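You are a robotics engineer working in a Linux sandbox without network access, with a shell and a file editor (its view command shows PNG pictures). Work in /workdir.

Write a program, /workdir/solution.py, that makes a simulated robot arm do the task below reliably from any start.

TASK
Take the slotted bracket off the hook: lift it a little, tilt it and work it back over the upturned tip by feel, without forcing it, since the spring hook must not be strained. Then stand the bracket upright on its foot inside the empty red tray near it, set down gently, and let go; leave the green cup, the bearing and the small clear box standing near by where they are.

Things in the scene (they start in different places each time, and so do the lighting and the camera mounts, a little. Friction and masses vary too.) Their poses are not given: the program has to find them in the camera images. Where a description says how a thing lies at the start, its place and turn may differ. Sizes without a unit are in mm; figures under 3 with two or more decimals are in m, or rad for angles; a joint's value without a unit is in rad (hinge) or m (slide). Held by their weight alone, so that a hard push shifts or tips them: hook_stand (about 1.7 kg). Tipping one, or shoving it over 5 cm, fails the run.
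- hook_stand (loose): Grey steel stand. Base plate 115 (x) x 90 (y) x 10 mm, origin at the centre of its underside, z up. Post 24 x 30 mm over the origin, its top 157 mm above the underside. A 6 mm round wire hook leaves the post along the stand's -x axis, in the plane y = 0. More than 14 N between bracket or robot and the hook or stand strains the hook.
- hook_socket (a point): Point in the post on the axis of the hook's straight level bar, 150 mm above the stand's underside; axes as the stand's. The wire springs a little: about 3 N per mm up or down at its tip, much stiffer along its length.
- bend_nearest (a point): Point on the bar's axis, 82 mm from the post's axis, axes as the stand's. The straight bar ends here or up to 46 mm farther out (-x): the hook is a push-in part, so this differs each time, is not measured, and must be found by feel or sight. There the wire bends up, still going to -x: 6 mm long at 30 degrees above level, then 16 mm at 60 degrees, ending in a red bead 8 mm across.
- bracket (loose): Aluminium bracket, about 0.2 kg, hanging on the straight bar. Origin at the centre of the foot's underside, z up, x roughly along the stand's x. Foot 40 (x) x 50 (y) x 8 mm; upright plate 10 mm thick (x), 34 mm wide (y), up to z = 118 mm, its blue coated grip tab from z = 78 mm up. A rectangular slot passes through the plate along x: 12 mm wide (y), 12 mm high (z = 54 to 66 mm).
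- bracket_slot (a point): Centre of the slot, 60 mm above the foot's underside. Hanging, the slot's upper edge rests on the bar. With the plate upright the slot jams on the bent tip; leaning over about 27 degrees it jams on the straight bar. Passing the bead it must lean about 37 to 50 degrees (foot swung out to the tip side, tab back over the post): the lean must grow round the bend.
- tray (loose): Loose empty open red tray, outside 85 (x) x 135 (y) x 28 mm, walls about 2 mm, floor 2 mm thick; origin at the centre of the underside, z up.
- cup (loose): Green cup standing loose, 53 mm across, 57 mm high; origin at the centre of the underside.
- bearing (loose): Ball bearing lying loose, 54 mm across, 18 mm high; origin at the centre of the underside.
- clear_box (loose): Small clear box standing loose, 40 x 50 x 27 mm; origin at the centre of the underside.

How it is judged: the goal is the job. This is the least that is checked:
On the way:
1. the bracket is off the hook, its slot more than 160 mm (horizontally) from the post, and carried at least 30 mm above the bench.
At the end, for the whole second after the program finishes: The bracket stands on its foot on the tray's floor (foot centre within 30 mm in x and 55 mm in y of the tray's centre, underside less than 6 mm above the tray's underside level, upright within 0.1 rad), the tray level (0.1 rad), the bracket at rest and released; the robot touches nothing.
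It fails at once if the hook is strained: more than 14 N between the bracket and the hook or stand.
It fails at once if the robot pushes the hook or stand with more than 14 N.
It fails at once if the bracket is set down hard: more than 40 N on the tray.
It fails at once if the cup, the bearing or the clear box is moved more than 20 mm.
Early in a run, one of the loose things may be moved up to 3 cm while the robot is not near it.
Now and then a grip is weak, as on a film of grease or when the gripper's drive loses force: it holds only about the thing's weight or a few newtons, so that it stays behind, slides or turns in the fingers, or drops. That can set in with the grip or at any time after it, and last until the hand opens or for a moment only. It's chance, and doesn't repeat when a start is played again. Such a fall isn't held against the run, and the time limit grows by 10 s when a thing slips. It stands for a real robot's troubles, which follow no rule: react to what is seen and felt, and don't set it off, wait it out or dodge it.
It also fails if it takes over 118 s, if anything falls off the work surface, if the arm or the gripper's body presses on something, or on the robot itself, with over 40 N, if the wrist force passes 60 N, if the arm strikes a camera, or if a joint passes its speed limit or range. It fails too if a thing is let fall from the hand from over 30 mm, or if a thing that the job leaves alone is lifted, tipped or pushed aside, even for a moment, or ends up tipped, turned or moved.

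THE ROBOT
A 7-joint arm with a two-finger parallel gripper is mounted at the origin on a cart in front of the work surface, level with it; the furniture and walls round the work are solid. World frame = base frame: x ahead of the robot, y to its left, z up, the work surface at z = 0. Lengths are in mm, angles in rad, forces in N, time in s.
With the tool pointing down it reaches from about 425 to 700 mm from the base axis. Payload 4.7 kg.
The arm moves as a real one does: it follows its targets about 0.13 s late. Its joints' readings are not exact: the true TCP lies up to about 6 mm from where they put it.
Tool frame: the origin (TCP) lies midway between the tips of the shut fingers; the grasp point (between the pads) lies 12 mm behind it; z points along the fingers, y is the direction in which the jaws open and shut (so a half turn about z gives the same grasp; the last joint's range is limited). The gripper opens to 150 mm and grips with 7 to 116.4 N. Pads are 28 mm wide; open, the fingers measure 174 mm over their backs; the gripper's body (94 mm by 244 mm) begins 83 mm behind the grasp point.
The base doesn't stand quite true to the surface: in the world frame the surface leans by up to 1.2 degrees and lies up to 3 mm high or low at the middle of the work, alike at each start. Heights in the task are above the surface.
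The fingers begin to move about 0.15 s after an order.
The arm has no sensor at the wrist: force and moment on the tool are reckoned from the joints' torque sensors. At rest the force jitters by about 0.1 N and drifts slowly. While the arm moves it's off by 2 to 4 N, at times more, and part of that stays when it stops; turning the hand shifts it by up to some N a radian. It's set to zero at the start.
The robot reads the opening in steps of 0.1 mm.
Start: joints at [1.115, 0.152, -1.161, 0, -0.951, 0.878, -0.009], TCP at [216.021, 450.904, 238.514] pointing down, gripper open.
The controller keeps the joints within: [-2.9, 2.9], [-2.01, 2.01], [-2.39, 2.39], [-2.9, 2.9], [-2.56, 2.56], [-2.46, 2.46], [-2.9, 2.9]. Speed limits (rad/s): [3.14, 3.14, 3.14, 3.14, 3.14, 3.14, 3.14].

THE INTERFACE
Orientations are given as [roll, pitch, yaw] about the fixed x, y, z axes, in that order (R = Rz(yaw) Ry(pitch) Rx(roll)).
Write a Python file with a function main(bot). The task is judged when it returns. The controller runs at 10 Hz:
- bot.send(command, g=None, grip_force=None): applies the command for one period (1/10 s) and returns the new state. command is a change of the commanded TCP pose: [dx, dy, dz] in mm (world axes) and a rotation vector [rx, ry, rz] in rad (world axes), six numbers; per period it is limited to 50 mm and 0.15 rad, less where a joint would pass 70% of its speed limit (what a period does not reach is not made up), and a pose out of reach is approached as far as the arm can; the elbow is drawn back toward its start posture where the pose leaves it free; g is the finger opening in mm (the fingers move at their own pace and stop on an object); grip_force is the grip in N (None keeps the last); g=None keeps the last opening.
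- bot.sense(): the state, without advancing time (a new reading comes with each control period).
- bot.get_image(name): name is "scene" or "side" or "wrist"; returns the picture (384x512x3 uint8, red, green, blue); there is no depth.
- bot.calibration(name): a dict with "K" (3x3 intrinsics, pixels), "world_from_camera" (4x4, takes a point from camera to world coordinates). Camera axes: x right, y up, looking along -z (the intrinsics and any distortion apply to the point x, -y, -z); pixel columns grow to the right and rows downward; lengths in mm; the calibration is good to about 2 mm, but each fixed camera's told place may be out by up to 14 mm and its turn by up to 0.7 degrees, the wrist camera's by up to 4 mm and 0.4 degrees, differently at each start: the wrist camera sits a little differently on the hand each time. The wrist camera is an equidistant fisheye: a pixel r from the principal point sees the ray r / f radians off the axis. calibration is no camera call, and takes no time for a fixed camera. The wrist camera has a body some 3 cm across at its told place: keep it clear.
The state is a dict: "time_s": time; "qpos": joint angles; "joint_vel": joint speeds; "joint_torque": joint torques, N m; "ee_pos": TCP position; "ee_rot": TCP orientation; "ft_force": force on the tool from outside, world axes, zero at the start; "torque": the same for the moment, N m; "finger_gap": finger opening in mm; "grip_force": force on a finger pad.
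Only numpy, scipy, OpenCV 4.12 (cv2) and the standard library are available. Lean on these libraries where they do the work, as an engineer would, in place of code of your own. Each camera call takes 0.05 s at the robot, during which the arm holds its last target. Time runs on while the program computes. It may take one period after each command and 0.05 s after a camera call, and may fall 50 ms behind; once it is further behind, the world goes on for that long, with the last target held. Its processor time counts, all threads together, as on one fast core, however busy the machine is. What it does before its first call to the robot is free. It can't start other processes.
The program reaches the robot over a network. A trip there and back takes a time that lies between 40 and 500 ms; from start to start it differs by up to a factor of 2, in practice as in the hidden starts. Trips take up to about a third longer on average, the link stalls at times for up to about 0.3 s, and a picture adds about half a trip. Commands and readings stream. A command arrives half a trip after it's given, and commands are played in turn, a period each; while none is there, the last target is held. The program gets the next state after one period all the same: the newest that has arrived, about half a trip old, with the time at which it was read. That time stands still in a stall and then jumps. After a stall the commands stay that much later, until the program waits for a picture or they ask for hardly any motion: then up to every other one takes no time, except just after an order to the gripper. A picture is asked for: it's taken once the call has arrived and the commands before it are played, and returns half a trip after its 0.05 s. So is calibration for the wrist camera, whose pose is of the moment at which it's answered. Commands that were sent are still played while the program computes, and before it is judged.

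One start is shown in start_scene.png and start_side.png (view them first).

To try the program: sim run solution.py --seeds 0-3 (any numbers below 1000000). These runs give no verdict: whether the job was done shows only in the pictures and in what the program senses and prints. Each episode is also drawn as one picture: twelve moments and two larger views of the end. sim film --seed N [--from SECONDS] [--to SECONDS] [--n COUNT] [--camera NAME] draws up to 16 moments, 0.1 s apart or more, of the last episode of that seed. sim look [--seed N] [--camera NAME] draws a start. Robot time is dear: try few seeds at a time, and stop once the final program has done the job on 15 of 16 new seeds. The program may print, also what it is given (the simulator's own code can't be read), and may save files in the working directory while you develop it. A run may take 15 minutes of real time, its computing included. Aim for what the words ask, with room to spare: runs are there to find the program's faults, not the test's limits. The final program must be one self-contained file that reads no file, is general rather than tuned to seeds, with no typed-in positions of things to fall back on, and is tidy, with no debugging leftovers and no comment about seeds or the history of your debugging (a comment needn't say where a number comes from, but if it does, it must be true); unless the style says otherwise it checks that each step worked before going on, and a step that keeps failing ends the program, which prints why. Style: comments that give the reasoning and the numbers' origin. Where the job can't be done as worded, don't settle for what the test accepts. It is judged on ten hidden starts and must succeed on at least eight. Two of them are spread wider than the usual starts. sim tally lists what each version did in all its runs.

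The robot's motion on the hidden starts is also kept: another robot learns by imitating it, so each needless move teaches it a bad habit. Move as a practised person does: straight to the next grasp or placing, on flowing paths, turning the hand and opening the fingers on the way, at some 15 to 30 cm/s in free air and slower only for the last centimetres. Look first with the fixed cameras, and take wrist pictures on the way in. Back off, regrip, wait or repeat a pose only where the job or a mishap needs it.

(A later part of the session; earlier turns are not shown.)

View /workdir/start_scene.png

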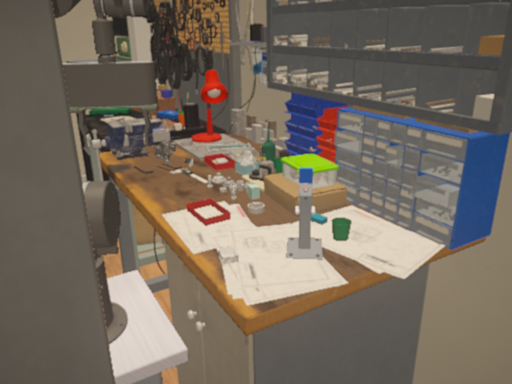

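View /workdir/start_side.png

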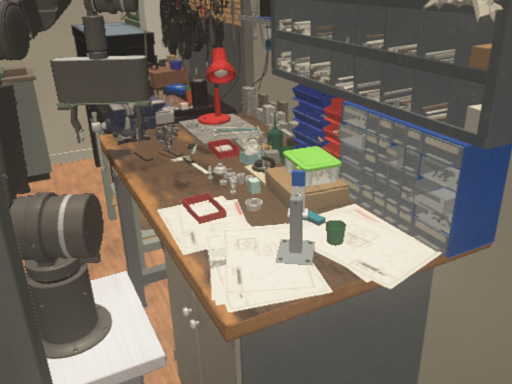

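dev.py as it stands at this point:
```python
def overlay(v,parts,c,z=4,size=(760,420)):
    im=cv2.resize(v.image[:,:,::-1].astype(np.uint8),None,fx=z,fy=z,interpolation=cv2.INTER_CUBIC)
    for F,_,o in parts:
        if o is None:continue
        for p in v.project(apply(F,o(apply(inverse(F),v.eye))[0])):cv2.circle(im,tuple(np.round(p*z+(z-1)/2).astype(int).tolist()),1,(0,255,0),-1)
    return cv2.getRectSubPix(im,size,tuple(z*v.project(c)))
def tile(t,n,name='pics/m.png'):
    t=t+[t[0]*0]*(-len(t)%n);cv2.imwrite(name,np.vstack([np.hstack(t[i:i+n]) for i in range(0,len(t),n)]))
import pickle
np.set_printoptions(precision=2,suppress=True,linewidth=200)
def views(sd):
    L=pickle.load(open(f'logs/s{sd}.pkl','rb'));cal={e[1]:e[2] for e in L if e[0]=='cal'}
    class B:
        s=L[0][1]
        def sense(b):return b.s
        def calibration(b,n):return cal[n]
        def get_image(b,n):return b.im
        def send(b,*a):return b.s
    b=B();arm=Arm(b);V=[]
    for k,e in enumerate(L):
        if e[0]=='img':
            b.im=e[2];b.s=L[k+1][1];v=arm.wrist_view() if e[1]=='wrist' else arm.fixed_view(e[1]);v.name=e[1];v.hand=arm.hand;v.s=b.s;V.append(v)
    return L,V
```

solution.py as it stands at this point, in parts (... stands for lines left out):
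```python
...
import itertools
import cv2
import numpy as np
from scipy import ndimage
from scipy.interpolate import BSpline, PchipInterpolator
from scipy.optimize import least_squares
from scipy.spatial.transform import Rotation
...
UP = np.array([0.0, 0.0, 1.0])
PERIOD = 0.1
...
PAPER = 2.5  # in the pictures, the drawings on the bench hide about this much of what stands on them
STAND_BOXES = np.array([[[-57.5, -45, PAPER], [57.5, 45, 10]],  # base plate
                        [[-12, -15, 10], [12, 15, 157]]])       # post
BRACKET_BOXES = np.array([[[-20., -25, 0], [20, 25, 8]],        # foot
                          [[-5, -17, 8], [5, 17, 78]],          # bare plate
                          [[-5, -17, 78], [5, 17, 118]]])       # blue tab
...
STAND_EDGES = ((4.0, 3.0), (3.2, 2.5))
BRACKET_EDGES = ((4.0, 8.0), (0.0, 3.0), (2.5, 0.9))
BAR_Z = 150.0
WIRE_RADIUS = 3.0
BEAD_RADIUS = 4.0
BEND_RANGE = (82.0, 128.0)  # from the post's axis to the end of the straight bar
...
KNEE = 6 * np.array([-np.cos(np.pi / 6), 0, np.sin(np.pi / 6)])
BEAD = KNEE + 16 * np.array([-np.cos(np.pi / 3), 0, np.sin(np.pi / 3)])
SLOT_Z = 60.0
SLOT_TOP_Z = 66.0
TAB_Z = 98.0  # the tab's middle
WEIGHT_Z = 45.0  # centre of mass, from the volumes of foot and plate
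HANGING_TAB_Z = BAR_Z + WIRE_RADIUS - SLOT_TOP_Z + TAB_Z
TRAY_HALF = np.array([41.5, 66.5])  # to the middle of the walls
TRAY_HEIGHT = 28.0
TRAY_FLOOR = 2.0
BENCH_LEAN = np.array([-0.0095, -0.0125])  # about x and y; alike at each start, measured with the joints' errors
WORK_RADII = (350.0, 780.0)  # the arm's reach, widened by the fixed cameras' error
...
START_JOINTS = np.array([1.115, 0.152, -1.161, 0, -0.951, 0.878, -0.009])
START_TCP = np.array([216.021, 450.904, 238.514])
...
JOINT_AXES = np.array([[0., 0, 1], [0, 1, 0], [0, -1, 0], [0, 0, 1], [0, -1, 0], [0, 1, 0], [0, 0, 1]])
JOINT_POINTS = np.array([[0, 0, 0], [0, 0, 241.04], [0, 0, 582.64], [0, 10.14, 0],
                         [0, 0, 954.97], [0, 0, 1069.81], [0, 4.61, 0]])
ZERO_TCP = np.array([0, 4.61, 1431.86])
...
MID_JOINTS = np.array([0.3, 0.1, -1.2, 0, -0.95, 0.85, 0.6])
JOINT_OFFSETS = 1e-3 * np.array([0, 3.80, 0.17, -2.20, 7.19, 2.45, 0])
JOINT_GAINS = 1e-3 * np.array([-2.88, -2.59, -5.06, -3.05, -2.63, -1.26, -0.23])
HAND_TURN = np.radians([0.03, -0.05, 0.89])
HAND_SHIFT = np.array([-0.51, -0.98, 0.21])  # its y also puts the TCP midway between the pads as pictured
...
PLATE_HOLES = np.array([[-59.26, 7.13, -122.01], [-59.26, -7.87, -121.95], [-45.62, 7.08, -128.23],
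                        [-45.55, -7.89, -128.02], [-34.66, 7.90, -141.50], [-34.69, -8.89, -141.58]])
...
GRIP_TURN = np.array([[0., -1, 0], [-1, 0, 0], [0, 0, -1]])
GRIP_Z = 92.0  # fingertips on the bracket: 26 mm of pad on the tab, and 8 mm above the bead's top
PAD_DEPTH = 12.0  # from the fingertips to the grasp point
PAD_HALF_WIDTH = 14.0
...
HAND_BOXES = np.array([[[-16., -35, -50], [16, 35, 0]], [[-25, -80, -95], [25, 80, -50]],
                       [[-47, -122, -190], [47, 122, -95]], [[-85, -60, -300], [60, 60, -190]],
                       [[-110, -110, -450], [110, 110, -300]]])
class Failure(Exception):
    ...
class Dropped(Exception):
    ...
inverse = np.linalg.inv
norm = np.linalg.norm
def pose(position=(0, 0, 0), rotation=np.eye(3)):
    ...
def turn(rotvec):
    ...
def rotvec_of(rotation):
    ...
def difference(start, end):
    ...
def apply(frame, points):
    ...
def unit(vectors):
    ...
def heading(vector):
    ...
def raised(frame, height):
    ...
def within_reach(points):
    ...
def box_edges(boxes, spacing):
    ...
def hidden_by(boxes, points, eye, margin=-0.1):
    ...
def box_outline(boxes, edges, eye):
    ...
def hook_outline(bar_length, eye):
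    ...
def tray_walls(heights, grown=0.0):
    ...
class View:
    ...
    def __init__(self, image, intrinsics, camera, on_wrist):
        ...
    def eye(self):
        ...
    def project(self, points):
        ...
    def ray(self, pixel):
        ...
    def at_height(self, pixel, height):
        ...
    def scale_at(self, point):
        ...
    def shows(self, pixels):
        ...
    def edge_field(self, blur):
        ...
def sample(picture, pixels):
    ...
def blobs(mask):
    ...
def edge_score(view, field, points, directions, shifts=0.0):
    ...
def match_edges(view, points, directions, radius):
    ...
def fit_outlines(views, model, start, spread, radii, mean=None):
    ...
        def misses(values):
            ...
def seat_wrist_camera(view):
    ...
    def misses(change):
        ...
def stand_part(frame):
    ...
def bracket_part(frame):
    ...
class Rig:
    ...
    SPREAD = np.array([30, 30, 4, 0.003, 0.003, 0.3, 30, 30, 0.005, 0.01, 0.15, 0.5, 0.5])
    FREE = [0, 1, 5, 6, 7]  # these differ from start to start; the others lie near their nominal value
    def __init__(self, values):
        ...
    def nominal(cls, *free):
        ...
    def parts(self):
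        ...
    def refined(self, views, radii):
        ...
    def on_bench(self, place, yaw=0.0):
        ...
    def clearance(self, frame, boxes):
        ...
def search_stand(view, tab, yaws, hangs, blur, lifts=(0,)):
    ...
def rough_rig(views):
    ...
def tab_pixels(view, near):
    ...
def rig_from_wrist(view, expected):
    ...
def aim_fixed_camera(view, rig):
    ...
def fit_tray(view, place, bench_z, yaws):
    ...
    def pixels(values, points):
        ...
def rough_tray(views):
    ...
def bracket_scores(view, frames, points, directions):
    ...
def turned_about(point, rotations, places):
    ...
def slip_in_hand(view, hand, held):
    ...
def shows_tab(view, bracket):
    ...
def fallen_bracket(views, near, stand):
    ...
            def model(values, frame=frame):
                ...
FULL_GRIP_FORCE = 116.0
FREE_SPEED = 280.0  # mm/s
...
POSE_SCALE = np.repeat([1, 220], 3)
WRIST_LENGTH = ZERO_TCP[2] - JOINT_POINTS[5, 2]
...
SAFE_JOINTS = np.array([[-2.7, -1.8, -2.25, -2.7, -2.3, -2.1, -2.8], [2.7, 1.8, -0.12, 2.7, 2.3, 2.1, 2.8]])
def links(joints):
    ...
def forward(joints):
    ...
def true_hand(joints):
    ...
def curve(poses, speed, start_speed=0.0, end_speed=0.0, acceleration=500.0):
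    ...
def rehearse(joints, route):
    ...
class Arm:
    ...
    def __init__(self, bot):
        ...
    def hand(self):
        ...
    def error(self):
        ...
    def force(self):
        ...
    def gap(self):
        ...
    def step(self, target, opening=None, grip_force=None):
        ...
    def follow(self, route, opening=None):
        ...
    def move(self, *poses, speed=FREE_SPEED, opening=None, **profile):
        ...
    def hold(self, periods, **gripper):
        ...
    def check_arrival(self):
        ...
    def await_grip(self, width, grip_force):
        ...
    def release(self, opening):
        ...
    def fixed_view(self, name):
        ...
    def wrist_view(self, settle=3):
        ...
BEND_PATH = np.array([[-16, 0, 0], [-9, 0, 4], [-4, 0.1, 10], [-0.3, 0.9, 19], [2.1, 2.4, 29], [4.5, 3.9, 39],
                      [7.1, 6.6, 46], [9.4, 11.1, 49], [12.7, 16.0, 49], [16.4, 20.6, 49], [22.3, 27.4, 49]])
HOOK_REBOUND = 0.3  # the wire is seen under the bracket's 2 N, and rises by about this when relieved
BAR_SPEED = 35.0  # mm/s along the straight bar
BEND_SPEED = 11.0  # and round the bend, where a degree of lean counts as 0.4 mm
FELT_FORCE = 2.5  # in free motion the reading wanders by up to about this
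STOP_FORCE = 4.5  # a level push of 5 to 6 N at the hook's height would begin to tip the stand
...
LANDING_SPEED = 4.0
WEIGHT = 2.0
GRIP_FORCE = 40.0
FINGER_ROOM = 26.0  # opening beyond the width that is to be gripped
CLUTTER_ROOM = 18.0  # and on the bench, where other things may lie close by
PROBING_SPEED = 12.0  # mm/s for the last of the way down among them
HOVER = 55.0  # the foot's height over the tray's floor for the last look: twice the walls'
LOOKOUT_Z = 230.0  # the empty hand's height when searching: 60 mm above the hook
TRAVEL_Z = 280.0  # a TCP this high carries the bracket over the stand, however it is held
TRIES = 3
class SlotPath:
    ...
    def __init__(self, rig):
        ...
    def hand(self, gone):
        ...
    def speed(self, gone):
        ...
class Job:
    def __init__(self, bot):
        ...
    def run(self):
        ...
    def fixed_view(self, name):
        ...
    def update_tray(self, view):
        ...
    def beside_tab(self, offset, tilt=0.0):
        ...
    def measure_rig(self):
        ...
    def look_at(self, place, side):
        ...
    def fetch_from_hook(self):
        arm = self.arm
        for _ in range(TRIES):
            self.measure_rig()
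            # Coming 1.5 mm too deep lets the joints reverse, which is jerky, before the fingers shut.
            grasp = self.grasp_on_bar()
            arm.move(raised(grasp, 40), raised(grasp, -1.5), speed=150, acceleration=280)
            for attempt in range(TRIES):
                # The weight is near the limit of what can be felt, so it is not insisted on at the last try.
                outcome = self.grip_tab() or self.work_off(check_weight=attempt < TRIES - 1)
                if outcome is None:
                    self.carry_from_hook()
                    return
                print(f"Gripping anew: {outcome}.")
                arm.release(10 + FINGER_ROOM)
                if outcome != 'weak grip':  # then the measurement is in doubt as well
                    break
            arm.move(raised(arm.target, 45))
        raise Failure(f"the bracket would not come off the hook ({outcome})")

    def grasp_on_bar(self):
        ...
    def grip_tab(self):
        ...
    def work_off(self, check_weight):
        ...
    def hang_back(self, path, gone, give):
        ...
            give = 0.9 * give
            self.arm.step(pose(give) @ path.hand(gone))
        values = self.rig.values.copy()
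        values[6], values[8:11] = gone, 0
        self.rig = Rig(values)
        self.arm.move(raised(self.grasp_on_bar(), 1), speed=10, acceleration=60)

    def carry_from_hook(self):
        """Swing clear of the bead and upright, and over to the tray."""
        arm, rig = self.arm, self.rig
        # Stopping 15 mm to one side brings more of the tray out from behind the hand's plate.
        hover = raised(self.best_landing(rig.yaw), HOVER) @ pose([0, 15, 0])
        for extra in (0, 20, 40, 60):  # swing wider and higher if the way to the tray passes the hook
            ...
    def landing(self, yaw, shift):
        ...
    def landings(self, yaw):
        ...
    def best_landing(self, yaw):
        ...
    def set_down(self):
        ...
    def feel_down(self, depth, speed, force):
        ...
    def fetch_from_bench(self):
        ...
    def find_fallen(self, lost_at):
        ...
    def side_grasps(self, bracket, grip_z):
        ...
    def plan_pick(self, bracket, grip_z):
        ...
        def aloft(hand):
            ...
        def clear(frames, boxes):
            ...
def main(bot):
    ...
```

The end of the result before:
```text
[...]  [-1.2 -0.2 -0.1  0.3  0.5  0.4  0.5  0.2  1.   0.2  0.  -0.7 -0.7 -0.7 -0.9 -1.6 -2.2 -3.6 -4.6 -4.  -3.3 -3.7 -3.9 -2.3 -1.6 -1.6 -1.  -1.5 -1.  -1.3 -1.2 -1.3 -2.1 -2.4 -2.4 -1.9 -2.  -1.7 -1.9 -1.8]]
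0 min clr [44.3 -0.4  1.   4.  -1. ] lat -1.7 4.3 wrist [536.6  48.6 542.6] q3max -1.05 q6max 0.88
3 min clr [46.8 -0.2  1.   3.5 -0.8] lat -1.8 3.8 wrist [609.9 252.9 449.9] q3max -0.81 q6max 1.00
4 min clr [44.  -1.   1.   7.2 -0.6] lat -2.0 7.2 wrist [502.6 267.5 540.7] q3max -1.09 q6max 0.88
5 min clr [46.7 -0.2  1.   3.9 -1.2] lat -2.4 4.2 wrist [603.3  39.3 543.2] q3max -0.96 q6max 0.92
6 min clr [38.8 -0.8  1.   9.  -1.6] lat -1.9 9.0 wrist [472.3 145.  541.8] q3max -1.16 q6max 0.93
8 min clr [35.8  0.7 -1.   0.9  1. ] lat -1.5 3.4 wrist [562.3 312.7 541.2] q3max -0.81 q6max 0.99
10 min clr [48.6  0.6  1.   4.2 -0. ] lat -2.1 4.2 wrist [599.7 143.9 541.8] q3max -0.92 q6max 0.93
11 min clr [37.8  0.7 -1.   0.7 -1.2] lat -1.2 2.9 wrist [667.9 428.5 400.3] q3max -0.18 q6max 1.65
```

```bash
cd /workdir; cat > t12.py <<'E'
import sys
exec(open('solution.py').read());exec(open('dev.py').read());np.set_printoptions(precision=3,linewidth=250)
for sd in sys.argv[1:]:
    L=pickle.load(open(f'logs/s{sd}.pkl','rb'));m={e[1]:i for i,e in enumerate(L) if e[0]=='mark'};rig=Rig(L[m['work_off']][2]['rig']);C=pose(START_TCP,forward(START_JOINTS)[:3,:3])
    for k,e in enumerate(L[:m['carry_from_hook']]):
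        if e[0]!='send':continue
        C=pose(C[:3,3]+e[1][:3],turn(e[1][3:])@C[:3,:3]);s=e[3]
        if k<m['work_off']:continue
        f=lambda T:inverse(rig.bend)@T@inverse(pose(32*UP,GRIP_TURN));B=f(true_hand(s['qpos']));D=f(C@inverse(forward(s['qpos']))@true_hand(s['qpos']));th=np.degrees(np.arctan2(B[0,2],B[2,2]))
        if 2<th<48.95:print('%.2f th %4.1f y %4.1f cmd y %4.1f'%(s['time_s'],th,B[1,3],D[1,3]),s['qpos'],s['joint_vel'].round(2),s['joint_torque'].round(0),(s['ft_force']@rig.stand[:3,:3]).round(1))
E
python3 t12.py 6 5
```

```text
15.01 th  2.0 y  1.1 cmd y -0.0 [ 0.281  0.127 -1.325  0.019 -0.919  0.745  0.337] [-0.04 -0.03 -0.05  0.06  0.   -0.02 -0.04] [ -2. -43.  15.   3.   5.  -1.  -1.] [ 2.6  1.4 -1.4]
15.10 th  2.5 y  0.1 cmd y -0.0 [ 0.274  0.123 -1.33   0.027 -0.919  0.742  0.331] [-0.1  -0.05 -0.07  0.11 -0.   -0.04 -0.08] [ -2. -43.  15.   3.   5.  -1.  -1.] [ 2.5  1.6 -1.3]
15.21 th  3.2 y -1.2 cmd y -0.0 [ 0.262  0.117 -1.338  0.041 -0.919  0.739  0.321] [-0.12 -0.05 -0.07  0.14  0.03  0.01 -0.1 ] [ -2. -42.  15.   3.   4.  -1.  -1.] [ 2.8  2.1 -1.2]
15.31 th  4.1 y -1.1 cmd y -0.0 [ 0.25   0.112 -1.345  0.056 -0.918  0.733  0.31 ] [-0.13 -0.05 -0.07  0.16  0.01 -0.08 -0.12] [ -1. -42.  15.   4.   4.  -1.  -1.] [ 3.   2.4 -1.3]
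15.40 th  5.0 y -0.6 cmd y -0.0 [ 0.237  0.106 -1.352  0.071 -0.917  0.727  0.299] [-0.15 -0.06 -0.08  0.18 -0.   -0.07 -0.14] [ -2. -42.  15.   3.   4.  -1.  -1.] [ 2.6  2.4 -1. ]
15.51 th  6.2 y -0.5 cmd y -0.0 [ 0.22   0.1   -1.361  0.092 -0.917  0.72   0.282] [-0.17 -0.06 -0.09  0.2  -0.   -0.07 -0.17] [ -2. -42.  15.   4.   4.  -1.  -1.] [ 2.7  2.1 -1.1]
15.59 th  7.3 y -0.4 cmd y -0.0 [ 0.204  0.094 -1.369  0.109 -0.917  0.714  0.268] [-0.19 -0.07 -0.1   0.22  0.01 -0.07 -0.18] [ -2. -42.  15.   4.   4.  -1.  -1.] [ 2.7  1.8 -1.2]
15.71 th  8.7 y  0.0 cmd y -0.0 [ 0.18   0.087 -1.38   0.134 -0.916  0.705  0.245] [-0.22 -0.07 -0.11  0.19  0.   -0.07 -0.21] [ -3. -41.  15.   3.   4.  -1.  -1.] [ 1.1  2.  -1.2]
15.81 th  9.9 y  0.7 cmd y  0.0 [ 0.156  0.08  -1.392  0.155 -0.916  0.698  0.222] [-0.24 -0.07 -0.11  0.3   0.   -0.08 -0.24] [ -1. -42.  15.   5.   4.  -1.  -1.] [ 2.8  2.7 -2.1]
15.88 th 11.3 y  0.2 cmd y  0.0 [ 0.137  0.075 -1.401  0.18  -0.916  0.693  0.203] [-0.27 -0.07 -0.13  0.33 -0.   -0.07 -0.27] [ -3. -41.  15.   4.   4.  -1.  -1.] [ 1.4  2.5 -2. ]
16.01 th 13.6 y  0.3 cmd y  0.0 [ 0.1    0.066 -1.418  0.221 -0.916  0.684  0.166] [-0.32 -0.07 -0.15  0.34  0.   -0.07 -0.32] [ -2. -41.  16.   5.   4.  -1.  -1.] [ 2.4  2.6 -2.5]
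16.09 th 15.2 y  0.5 cmd y  0.0 [ 0.073  0.061 -1.43   0.25  -0.916  0.678  0.139] [-0.33 -0.06 -0.15  0.36  0.   -0.07 -0.34] [ -2. -40.  15.   5.   3.  -1.  -1.] [ 1.9  1.4 -2. ]
16.19 th 17.2 y  1.0 cmd y  0.0 [ 0.039  0.055 -1.445  0.287 -0.916  0.672  0.105] [-0.35 -0.05 -0.15  0.37  0.   -0.06 -0.35] [ -2. -40.  15.   5.   2.  -1.  -1.] [ 2.4  1.7 -1.4]
16.30 th 19.5 y  1.7 cmd y  0.0 [ 0.     0.051 -1.462  0.327 -0.916  0.667  0.066] [-0.36 -0.03 -0.15  0.38  0.   -0.04 -0.37] [ -2. -40.  15.   6.   1.  -1.  -1.] [ 2.5  1.3 -1.5]
16.40 th 21.6 y  2.6 cmd y  0.0 [-0.036  0.048 -1.478  0.366 -0.916  0.663  0.028] [-0.37 -0.02 -0.16  0.39 -0.   -0.03 -0.39] [ -2. -39.  15.   6.  -1.  -1.  -1.] [ 2.3  1.1 -1.4]
16.50 th 23.8 y  2.8 cmd y  0.0 [-0.074  0.047 -1.493  0.406 -0.918  0.661 -0.011] [-0.38 -0.   -0.16  0.4  -0.03 -0.02 -0.4 ] [ -2. -39.  15.   6.  -1.  -1.  -1.] [ 1.9  1.8 -1.6]
16.59 th 25.9 y  2.9 cmd y  0.1 [-0.109  0.047 -1.508  0.442 -0.92   0.659 -0.048] [-0.38 -0.   -0.16  0.39 -0.03 -0.01 -0.39] [ -2. -33.  15.   6.  -1.  -1.  -1.] [ 1.4  1.7 -2.3]
16.71 th 28.5 y  3.4 cmd y  0.1 [-0.151  0.047 -1.526  0.488 -0.924  0.659 -0.093] [-0.36 -0.   -0.15  0.38 -0.03 -0.01 -0.39] [ -2. -17.  15.   7.  -1.   0.  -1.] [ 2.   2.6 -2.3]
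16.81 th 30.8 y  3.6 cmd y  0.1 [-0.187  0.049 -1.541  0.526 -0.927  0.659 -0.133] [-0.36  0.05 -0.16  0.37 -0.04  0.   -0.4 ] [ -2. -16.  15.   8.  -1.   1.  -1.] [ 2.1  1.1 -3.4]
16.89 th 32.7 y  4.2 cmd y  0.1 [-0.217  0.055 -1.554  0.557 -0.93   0.659 -0.165] [-0.35  0.07 -0.15  0.37 -0.03 -0.   -0.39] [ -2. -16.  16.   8.  -1.   2.  -1.] [ 1.8  0.9 -3.4]
16.98 th 34.7 y  5.9 cmd y  0.1 [-0.248  0.062 -1.567  0.59  -0.933  0.657 -0.199] [-0.33  0.09 -0.14  0.35 -0.04 -0.04 -0.35] [ -3. -16.  15.   8.  -1.   2.  -1.] [ 1.2  0.2 -3.2]
17.05 th 36.0 y  8.5 cmd y  0.1 [-0.269  0.068 -1.575  0.612 -0.935  0.654 -0.222] [-0.31  0.1  -0.12  0.32 -0.01 -0.03 -0.35] [ -2. -17.  15.   8.  -2.   2.  -1.] [ 2.2  2.  -2.7]
17.19 th 38.8 y  9.0 cmd y  0.1 [-0.309  0.082 -1.591  0.655 -0.94   0.659 -0.27 ] [-0.26  0.1  -0.1   0.28 -0.03  0.04 -0.32] [ -3. -17.  15.   8.  -2.   2.  -0.] [ 1.   1.3 -2.8]
17.29 th 40.7 y  9.0 cmd y  0.1 [-0.334  0.093 -1.601  0.682 -0.943  0.664 -0.3  ] [-0.24  0.11 -0.1   0.27 -0.03  0.06 -0.33] [ -3. -16.  15.   8.  -2.   3.  -0.] [ 0.8  0.8 -3.2]
17.41 th 43.0 y  6.6 cmd y  0.1 [-0.359  0.108 -1.611  0.713 -0.949  0.675 -0.336] [-0.19  0.13 -0.08  0.24 -0.06  0.11 -0.27] [ -2. -17.  14.   8.  -3.   3.  -1.] [ 1.   2.1 -1.7]
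17.47 th 44.0 y  4.9 cmd y  0.0 [-0.37   0.115 -1.615  0.726 -0.951  0.681 -0.351] [-0.17  0.12 -0.06  0.21 -0.04  0.08 -0.24] [ -2. -17.  14.   8.  -3.   3.  -0.] [ 1.7  1.7 -1.8]
17.61 th 45.9 y  4.0 cmd y  0.1 [-0.389  0.129 -1.622  0.75  -0.954  0.69  -0.378] [-0.11  0.08 -0.04  0.14  0.03  0.06 -0.16] [ -2. -18.  14.   9.  -3.   3.  -1.] [ 1.5  1.1 -2.2]
17.71 th 46.8 y  5.6 cmd y  0.1 [-0.4    0.137 -1.625  0.763 -0.953  0.694 -0.392] [-0.09  0.06 -0.03  0.11 -0.05  0.05 -0.13] [ -2. -18.  13.   9.  -4.   4.  -0.] [ 2.3  2.6 -2.3]
17.77 th 47.5 y  3.4 cmd y  0.0 [-0.405  0.141 -1.627  0.771 -0.957  0.698 -0.399] [-0.08  0.06 -0.03  0.1  -0.06  0.06 -0.11] [ -3. -17.  14.   9.  -3.   3.  -1.] [ 1.5  1.  -1.9]
17.91 th 48.4 y  2.7 cmd y  0.0 [-0.414  0.147 -1.63   0.782 -0.961  0.702 -0.411] [-0.05  0.03 -0.01  0.06 -0.03  0.02 -0.06] [ -2. -18.  13.   9.  -4.   4.  -1.] [ 2.   2.8 -2.1]
18.00 th 48.8 y  1.8 cmd y  0.0 [-0.417  0.149 -1.63   0.786 -0.963  0.704 -0.414] [-0.02  0.01 -0.    0.03 -0.02  0.02 -0.02] [ -2. -18.  13.   9.  -4.   4.  -1.] [ 2.2  2.2 -2.7]
18.08 th 48.9 y  1.3 cmd y  0.0 [-0.418  0.149 -1.63   0.787 -0.965  0.705 -0.414] [ 0.    0.    0.    0.01 -0.01  0.01  0.  ] [ -2. -20.  14.   9.  -4.   4.  -1.] [ 2.7  2.2 -3.1]
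10.88 th  2.1 y -1.8 cmd y -0.0 [ 0.049  0.426 -0.98   0.019 -0.814  0.886  0.666] [-0.08 -0.11 -0.15  0.11  0.   -0.12 -0.06] [ -3. -55.  14.   3.   4.   0.   0.] [-0.2  3.9 -1.4]
10.99 th  3.0 y -2.4 cmd y -0.0 [ 0.038  0.413 -0.998  0.032 -0.814  0.874  0.658] [-0.11 -0.11 -0.15  0.12  0.01 -0.06 -0.07] [ -3. -55.  14.   3.   4.   0.   1.] [-0.6  4.2 -1.8]
11.09 th  3.8 y -1.6 cmd y -0.0 [ 0.026  0.402 -1.013  0.044 -0.813  0.862  0.651] [-0.12 -0.11 -0.15  0.13 -0.   -0.17 -0.08] [ -3. -55.  14.   3.   4.   0.   1.] [-1.   4.3 -2.1]
11.18 th  4.7 y  0.4 cmd y -0.0 [ 0.014  0.392 -1.028  0.057 -0.813  0.848  0.644] [-0.14 -0.12 -0.16  0.14  0.01 -0.16 -0.09] [ -3. -55.  15.   3.   4.   0.   1.] [-0.6  4.  -2.6]
11.28 th  5.7 y  1.0 cmd y -0.0 [ 0.004  0.38  -1.045  0.071 -0.812  0.832  0.634] [-0.11 -0.13 -0.19  0.19  0.   -0.16 -0.11] [ -3. -54.  15.   4.   4.   0.   1.] [-0.3  4.1 -2.4]
11.39 th  7.1 y  0.3 cmd y -0.0 [-0.009  0.365 -1.066  0.091 -0.811  0.813  0.621] [-0.12 -0.15 -0.21  0.19  0.01 -0.18 -0.13] [ -3. -54.  15.   3.   4.  -0.   1.] [-0.5  4.1 -2.8]
11.49 th  8.5 y  0.1 cmd y -0.0 [-0.022  0.35  -1.088  0.111 -0.811  0.795  0.607] [-0.14 -0.15 -0.22  0.21  0.01 -0.19 -0.15] [ -3. -54.  15.   4.   4.  -0.   0.] [-0.   4.  -2.6]
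11.59 th  9.9 y  0.1 cmd y -0.0 [-0.037  0.334 -1.111  0.132 -0.81   0.775  0.591] [-0.17 -0.16 -0.25  0.21  0.01 -0.21 -0.18] [ -4. -53.  15.   4.   4.  -0.   0.] [-0.8  3.7 -2.5]
11.69 th 11.2 y  1.5 cmd y -0.0 [-0.055  0.317 -1.137  0.152 -0.809  0.754  0.572] [-0.22 -0.18 -0.28  0.29  0.01 -0.22 -0.21] [ -3. -52.  15.   5.   4.  -0.   0.] [ 1.5  4.9 -2.3]
11.77 th 12.6 y  1.0 cmd y -0.0 [-0.071  0.303 -1.159  0.175 -0.809  0.737  0.555] [-0.21 -0.19 -0.3   0.33  0.01 -0.23 -0.24] [ -3. -52.  15.   5.   5.  -1.   0.] [ 0.9  3.1 -2.3]
11.88 th 14.7 y  0.3 cmd y -0.0 [-0.096  0.282 -1.192  0.211 -0.808  0.711  0.527] [-0.25 -0.2  -0.32  0.33  0.01 -0.23 -0.28] [ -2. -51.  15.   5.   5.  -1.   0.] [ 1.3  3.2 -2.1]
11.99 th 17.1 y  0.5 cmd y -0.0 [-0.125  0.259 -1.23   0.25  -0.807  0.684  0.492] [-0.26 -0.19 -0.33  0.35  0.01 -0.23 -0.31] [ -2. -49.  15.   5.   4.  -1.   0.] [ 0.6  3.7 -1.8]
12.08 th 19.0 y  0.4 cmd y -0.0 [-0.15   0.242 -1.26   0.284 -0.806  0.663  0.463] [-0.27 -0.18 -0.33  0.37  0.01 -0.22 -0.34] [ -2. -49.  15.   6.   4.  -1.   0.] [ 0.5  3.7 -2.5]
12.18 th 21.1 y  0.4 cmd y -0.0 [-0.178  0.224 -1.293  0.323 -0.805  0.641  0.428] [-0.29 -0.18 -0.34  0.4   0.   -0.22 -0.37] [ -2. -48.  15.   6.   4.  -1.   0.] [ 0.9  3.9 -2.5]
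12.28 th 23.2 y  0.4 cmd y -0.0 [-0.205  0.208 -1.325  0.361 -0.805  0.621  0.392] [-0.31 -0.17 -0.34  0.43  0.   -0.21 -0.4 ] [ -2. -47.  15.   7.   4.  -1.   0.] [ 1.4  4.1 -2.4]
12.38 th 25.6 y  0.4 cmd y -0.0 [-0.238  0.19  -1.362  0.408 -0.805  0.599  0.348] [-0.31 -0.15 -0.34  0.44 -0.   -0.19 -0.42] [ -2. -47.  15.   7.   4.  -1.   0.] [ 1.3  3.8 -2.3]
12.49 th 28.1 y  0.5 cmd y -0.0 [-0.272  0.175 -1.398  0.456 -0.805  0.58   0.301] [-0.31 -0.13 -0.33  0.45  0.   -0.17 -0.44] [ -2. -46.  15.   7.   3.  -1.   0.] [ 1.2  3.7 -2.5]
12.59 th 30.4 y  0.7 cmd y  0.0 [-0.304  0.163 -1.432  0.502 -0.805  0.563  0.256] [-0.32 -0.11 -0.33  0.46 -0.   -0.16 -0.46] [ -2. -45.  15.   8.   3.  -1.   0.] [ 2.2  3.5 -1.5]
12.69 th 32.7 y  1.2 cmd y  0.0 [-0.336  0.153 -1.464  0.549 -0.805  0.549  0.209] [-0.32 -0.09 -0.33  0.47 -0.   -0.13 -0.5 ] [ -1. -44.  14.   8.   1.  -0.   0.] [ 2.6  3.8 -1.6]
12.78 th 34.8 y  1.9 cmd y  0.0 [-0.364  0.146 -1.494  0.592 -0.805  0.538  0.165] [-0.31 -0.07 -0.31  0.46 -0.   -0.11 -0.48] [ -1. -44.  15.   9.   0.  -0.   0.] [ 2.6  2.8 -1.1]
12.88 th 37.0 y  2.8 cmd y  0.0 [-0.394  0.14  -1.523  0.636 -0.804  0.528  0.117] [-0.28 -0.05 -0.28  0.43  0.   -0.08 -0.46] [ -1. -43.  15.   9.  -1.  -0.   0.] [ 2.5  3.  -1.6]
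12.98 th 39.0 y  3.7 cmd y  0.0 [-0.421  0.137 -1.549  0.677 -0.805  0.52   0.072] [-0.26 -0.02 -0.25  0.4  -0.02 -0.06 -0.43] [ -1. -43.  14.   9.  -2.   0.   0.] [ 2.3  3.7 -1.6]
13.08 th 40.9 y  3.6 cmd y  0.1 [-0.446  0.135 -1.574  0.717 -0.807  0.515  0.03 ] [-0.24 -0.01 -0.23  0.38 -0.02 -0.05 -0.42] [ -1. -43.  14.   9.  -2.   0.   0.] [ 2.4  3.4 -2.3]
13.18 th 42.7 y  3.6 cmd y  0.1 [-0.469  0.135 -1.596  0.753 -0.809  0.511 -0.01 ] [-0.21  0.   -0.21  0.34 -0.02 -0.03 -0.38] [ -1. -42.  15.  10.  -3.   1.   0.] [ 3.1  3.6 -2.8]
13.29 th 44.3 y  3.8 cmd y  0.1 [-0.49   0.135 -1.615  0.786 -0.811  0.508 -0.047] [-0.16  0.   -0.16  0.27 -0.02 -0.02 -0.3 ] [ -0. -37.  14.  10.  -3.   1.   0.] [ 3.4  4.1 -2.9]
13.39 th 45.6 y  3.8 cmd y  0.1 [-0.504  0.135 -1.629  0.812 -0.815  0.506 -0.075] [-0.12  0.   -0.11  0.24 -0.04 -0.03 -0.24] [ -0. -29.  14.  11.  -4.   1.   0.] [ 3.7  4.1 -3.5]
13.49 th 46.7 y  3.9 cmd y  0.0 [-0.515  0.135 -1.639  0.833 -0.818  0.503 -0.097] [-0.1   0.   -0.09  0.19 -0.03 -0.02 -0.2 ] [ -0. -19.  15.  11.  -4.   2.  -0.] [ 4.   3.6 -4. ]
13.55 th 47.3 y  4.0 cmd y  0.0 [-0.521  0.135 -1.644  0.844 -0.82   0.503 -0.108] [-0.09  0.02 -0.08  0.18 -0.02 -0.   -0.18] [ -0. -18.  14.  11.  -4.   3.   0.] [ 4.   3.3 -3.7]
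13.69 th 48.3 y  4.2 cmd y  0.0 [-0.532  0.139 -1.653  0.864 -0.823  0.501 -0.129] [-0.06  0.02 -0.05  0.1  -0.02 -0.01 -0.1 ] [  0. -19.  15.  11.  -4.   3.   0.] [ 4.5  3.2 -4. ]
13.78 th 48.7 y  3.5 cmd y  0.0 [-0.535  0.141 -1.656  0.871 -0.824  0.503 -0.136] [-0.03  0.01 -0.02  0.06 -0.01  0.03 -0.05] [  0. -19.  14.  11.  -5.   4.   0.] [ 3.8  4.5 -4.1]
13.88 th 48.9 y  2.4 cmd y  0.0 [-0.536  0.141 -1.657  0.875 -0.825  0.506 -0.138] [ 0.   -0.   -0.    0.02 -0.01  0.03 -0.  ] [  1. -19.  15.  11.  -5.   4.   0.] [ 3.9  4.9 -3.6]
```

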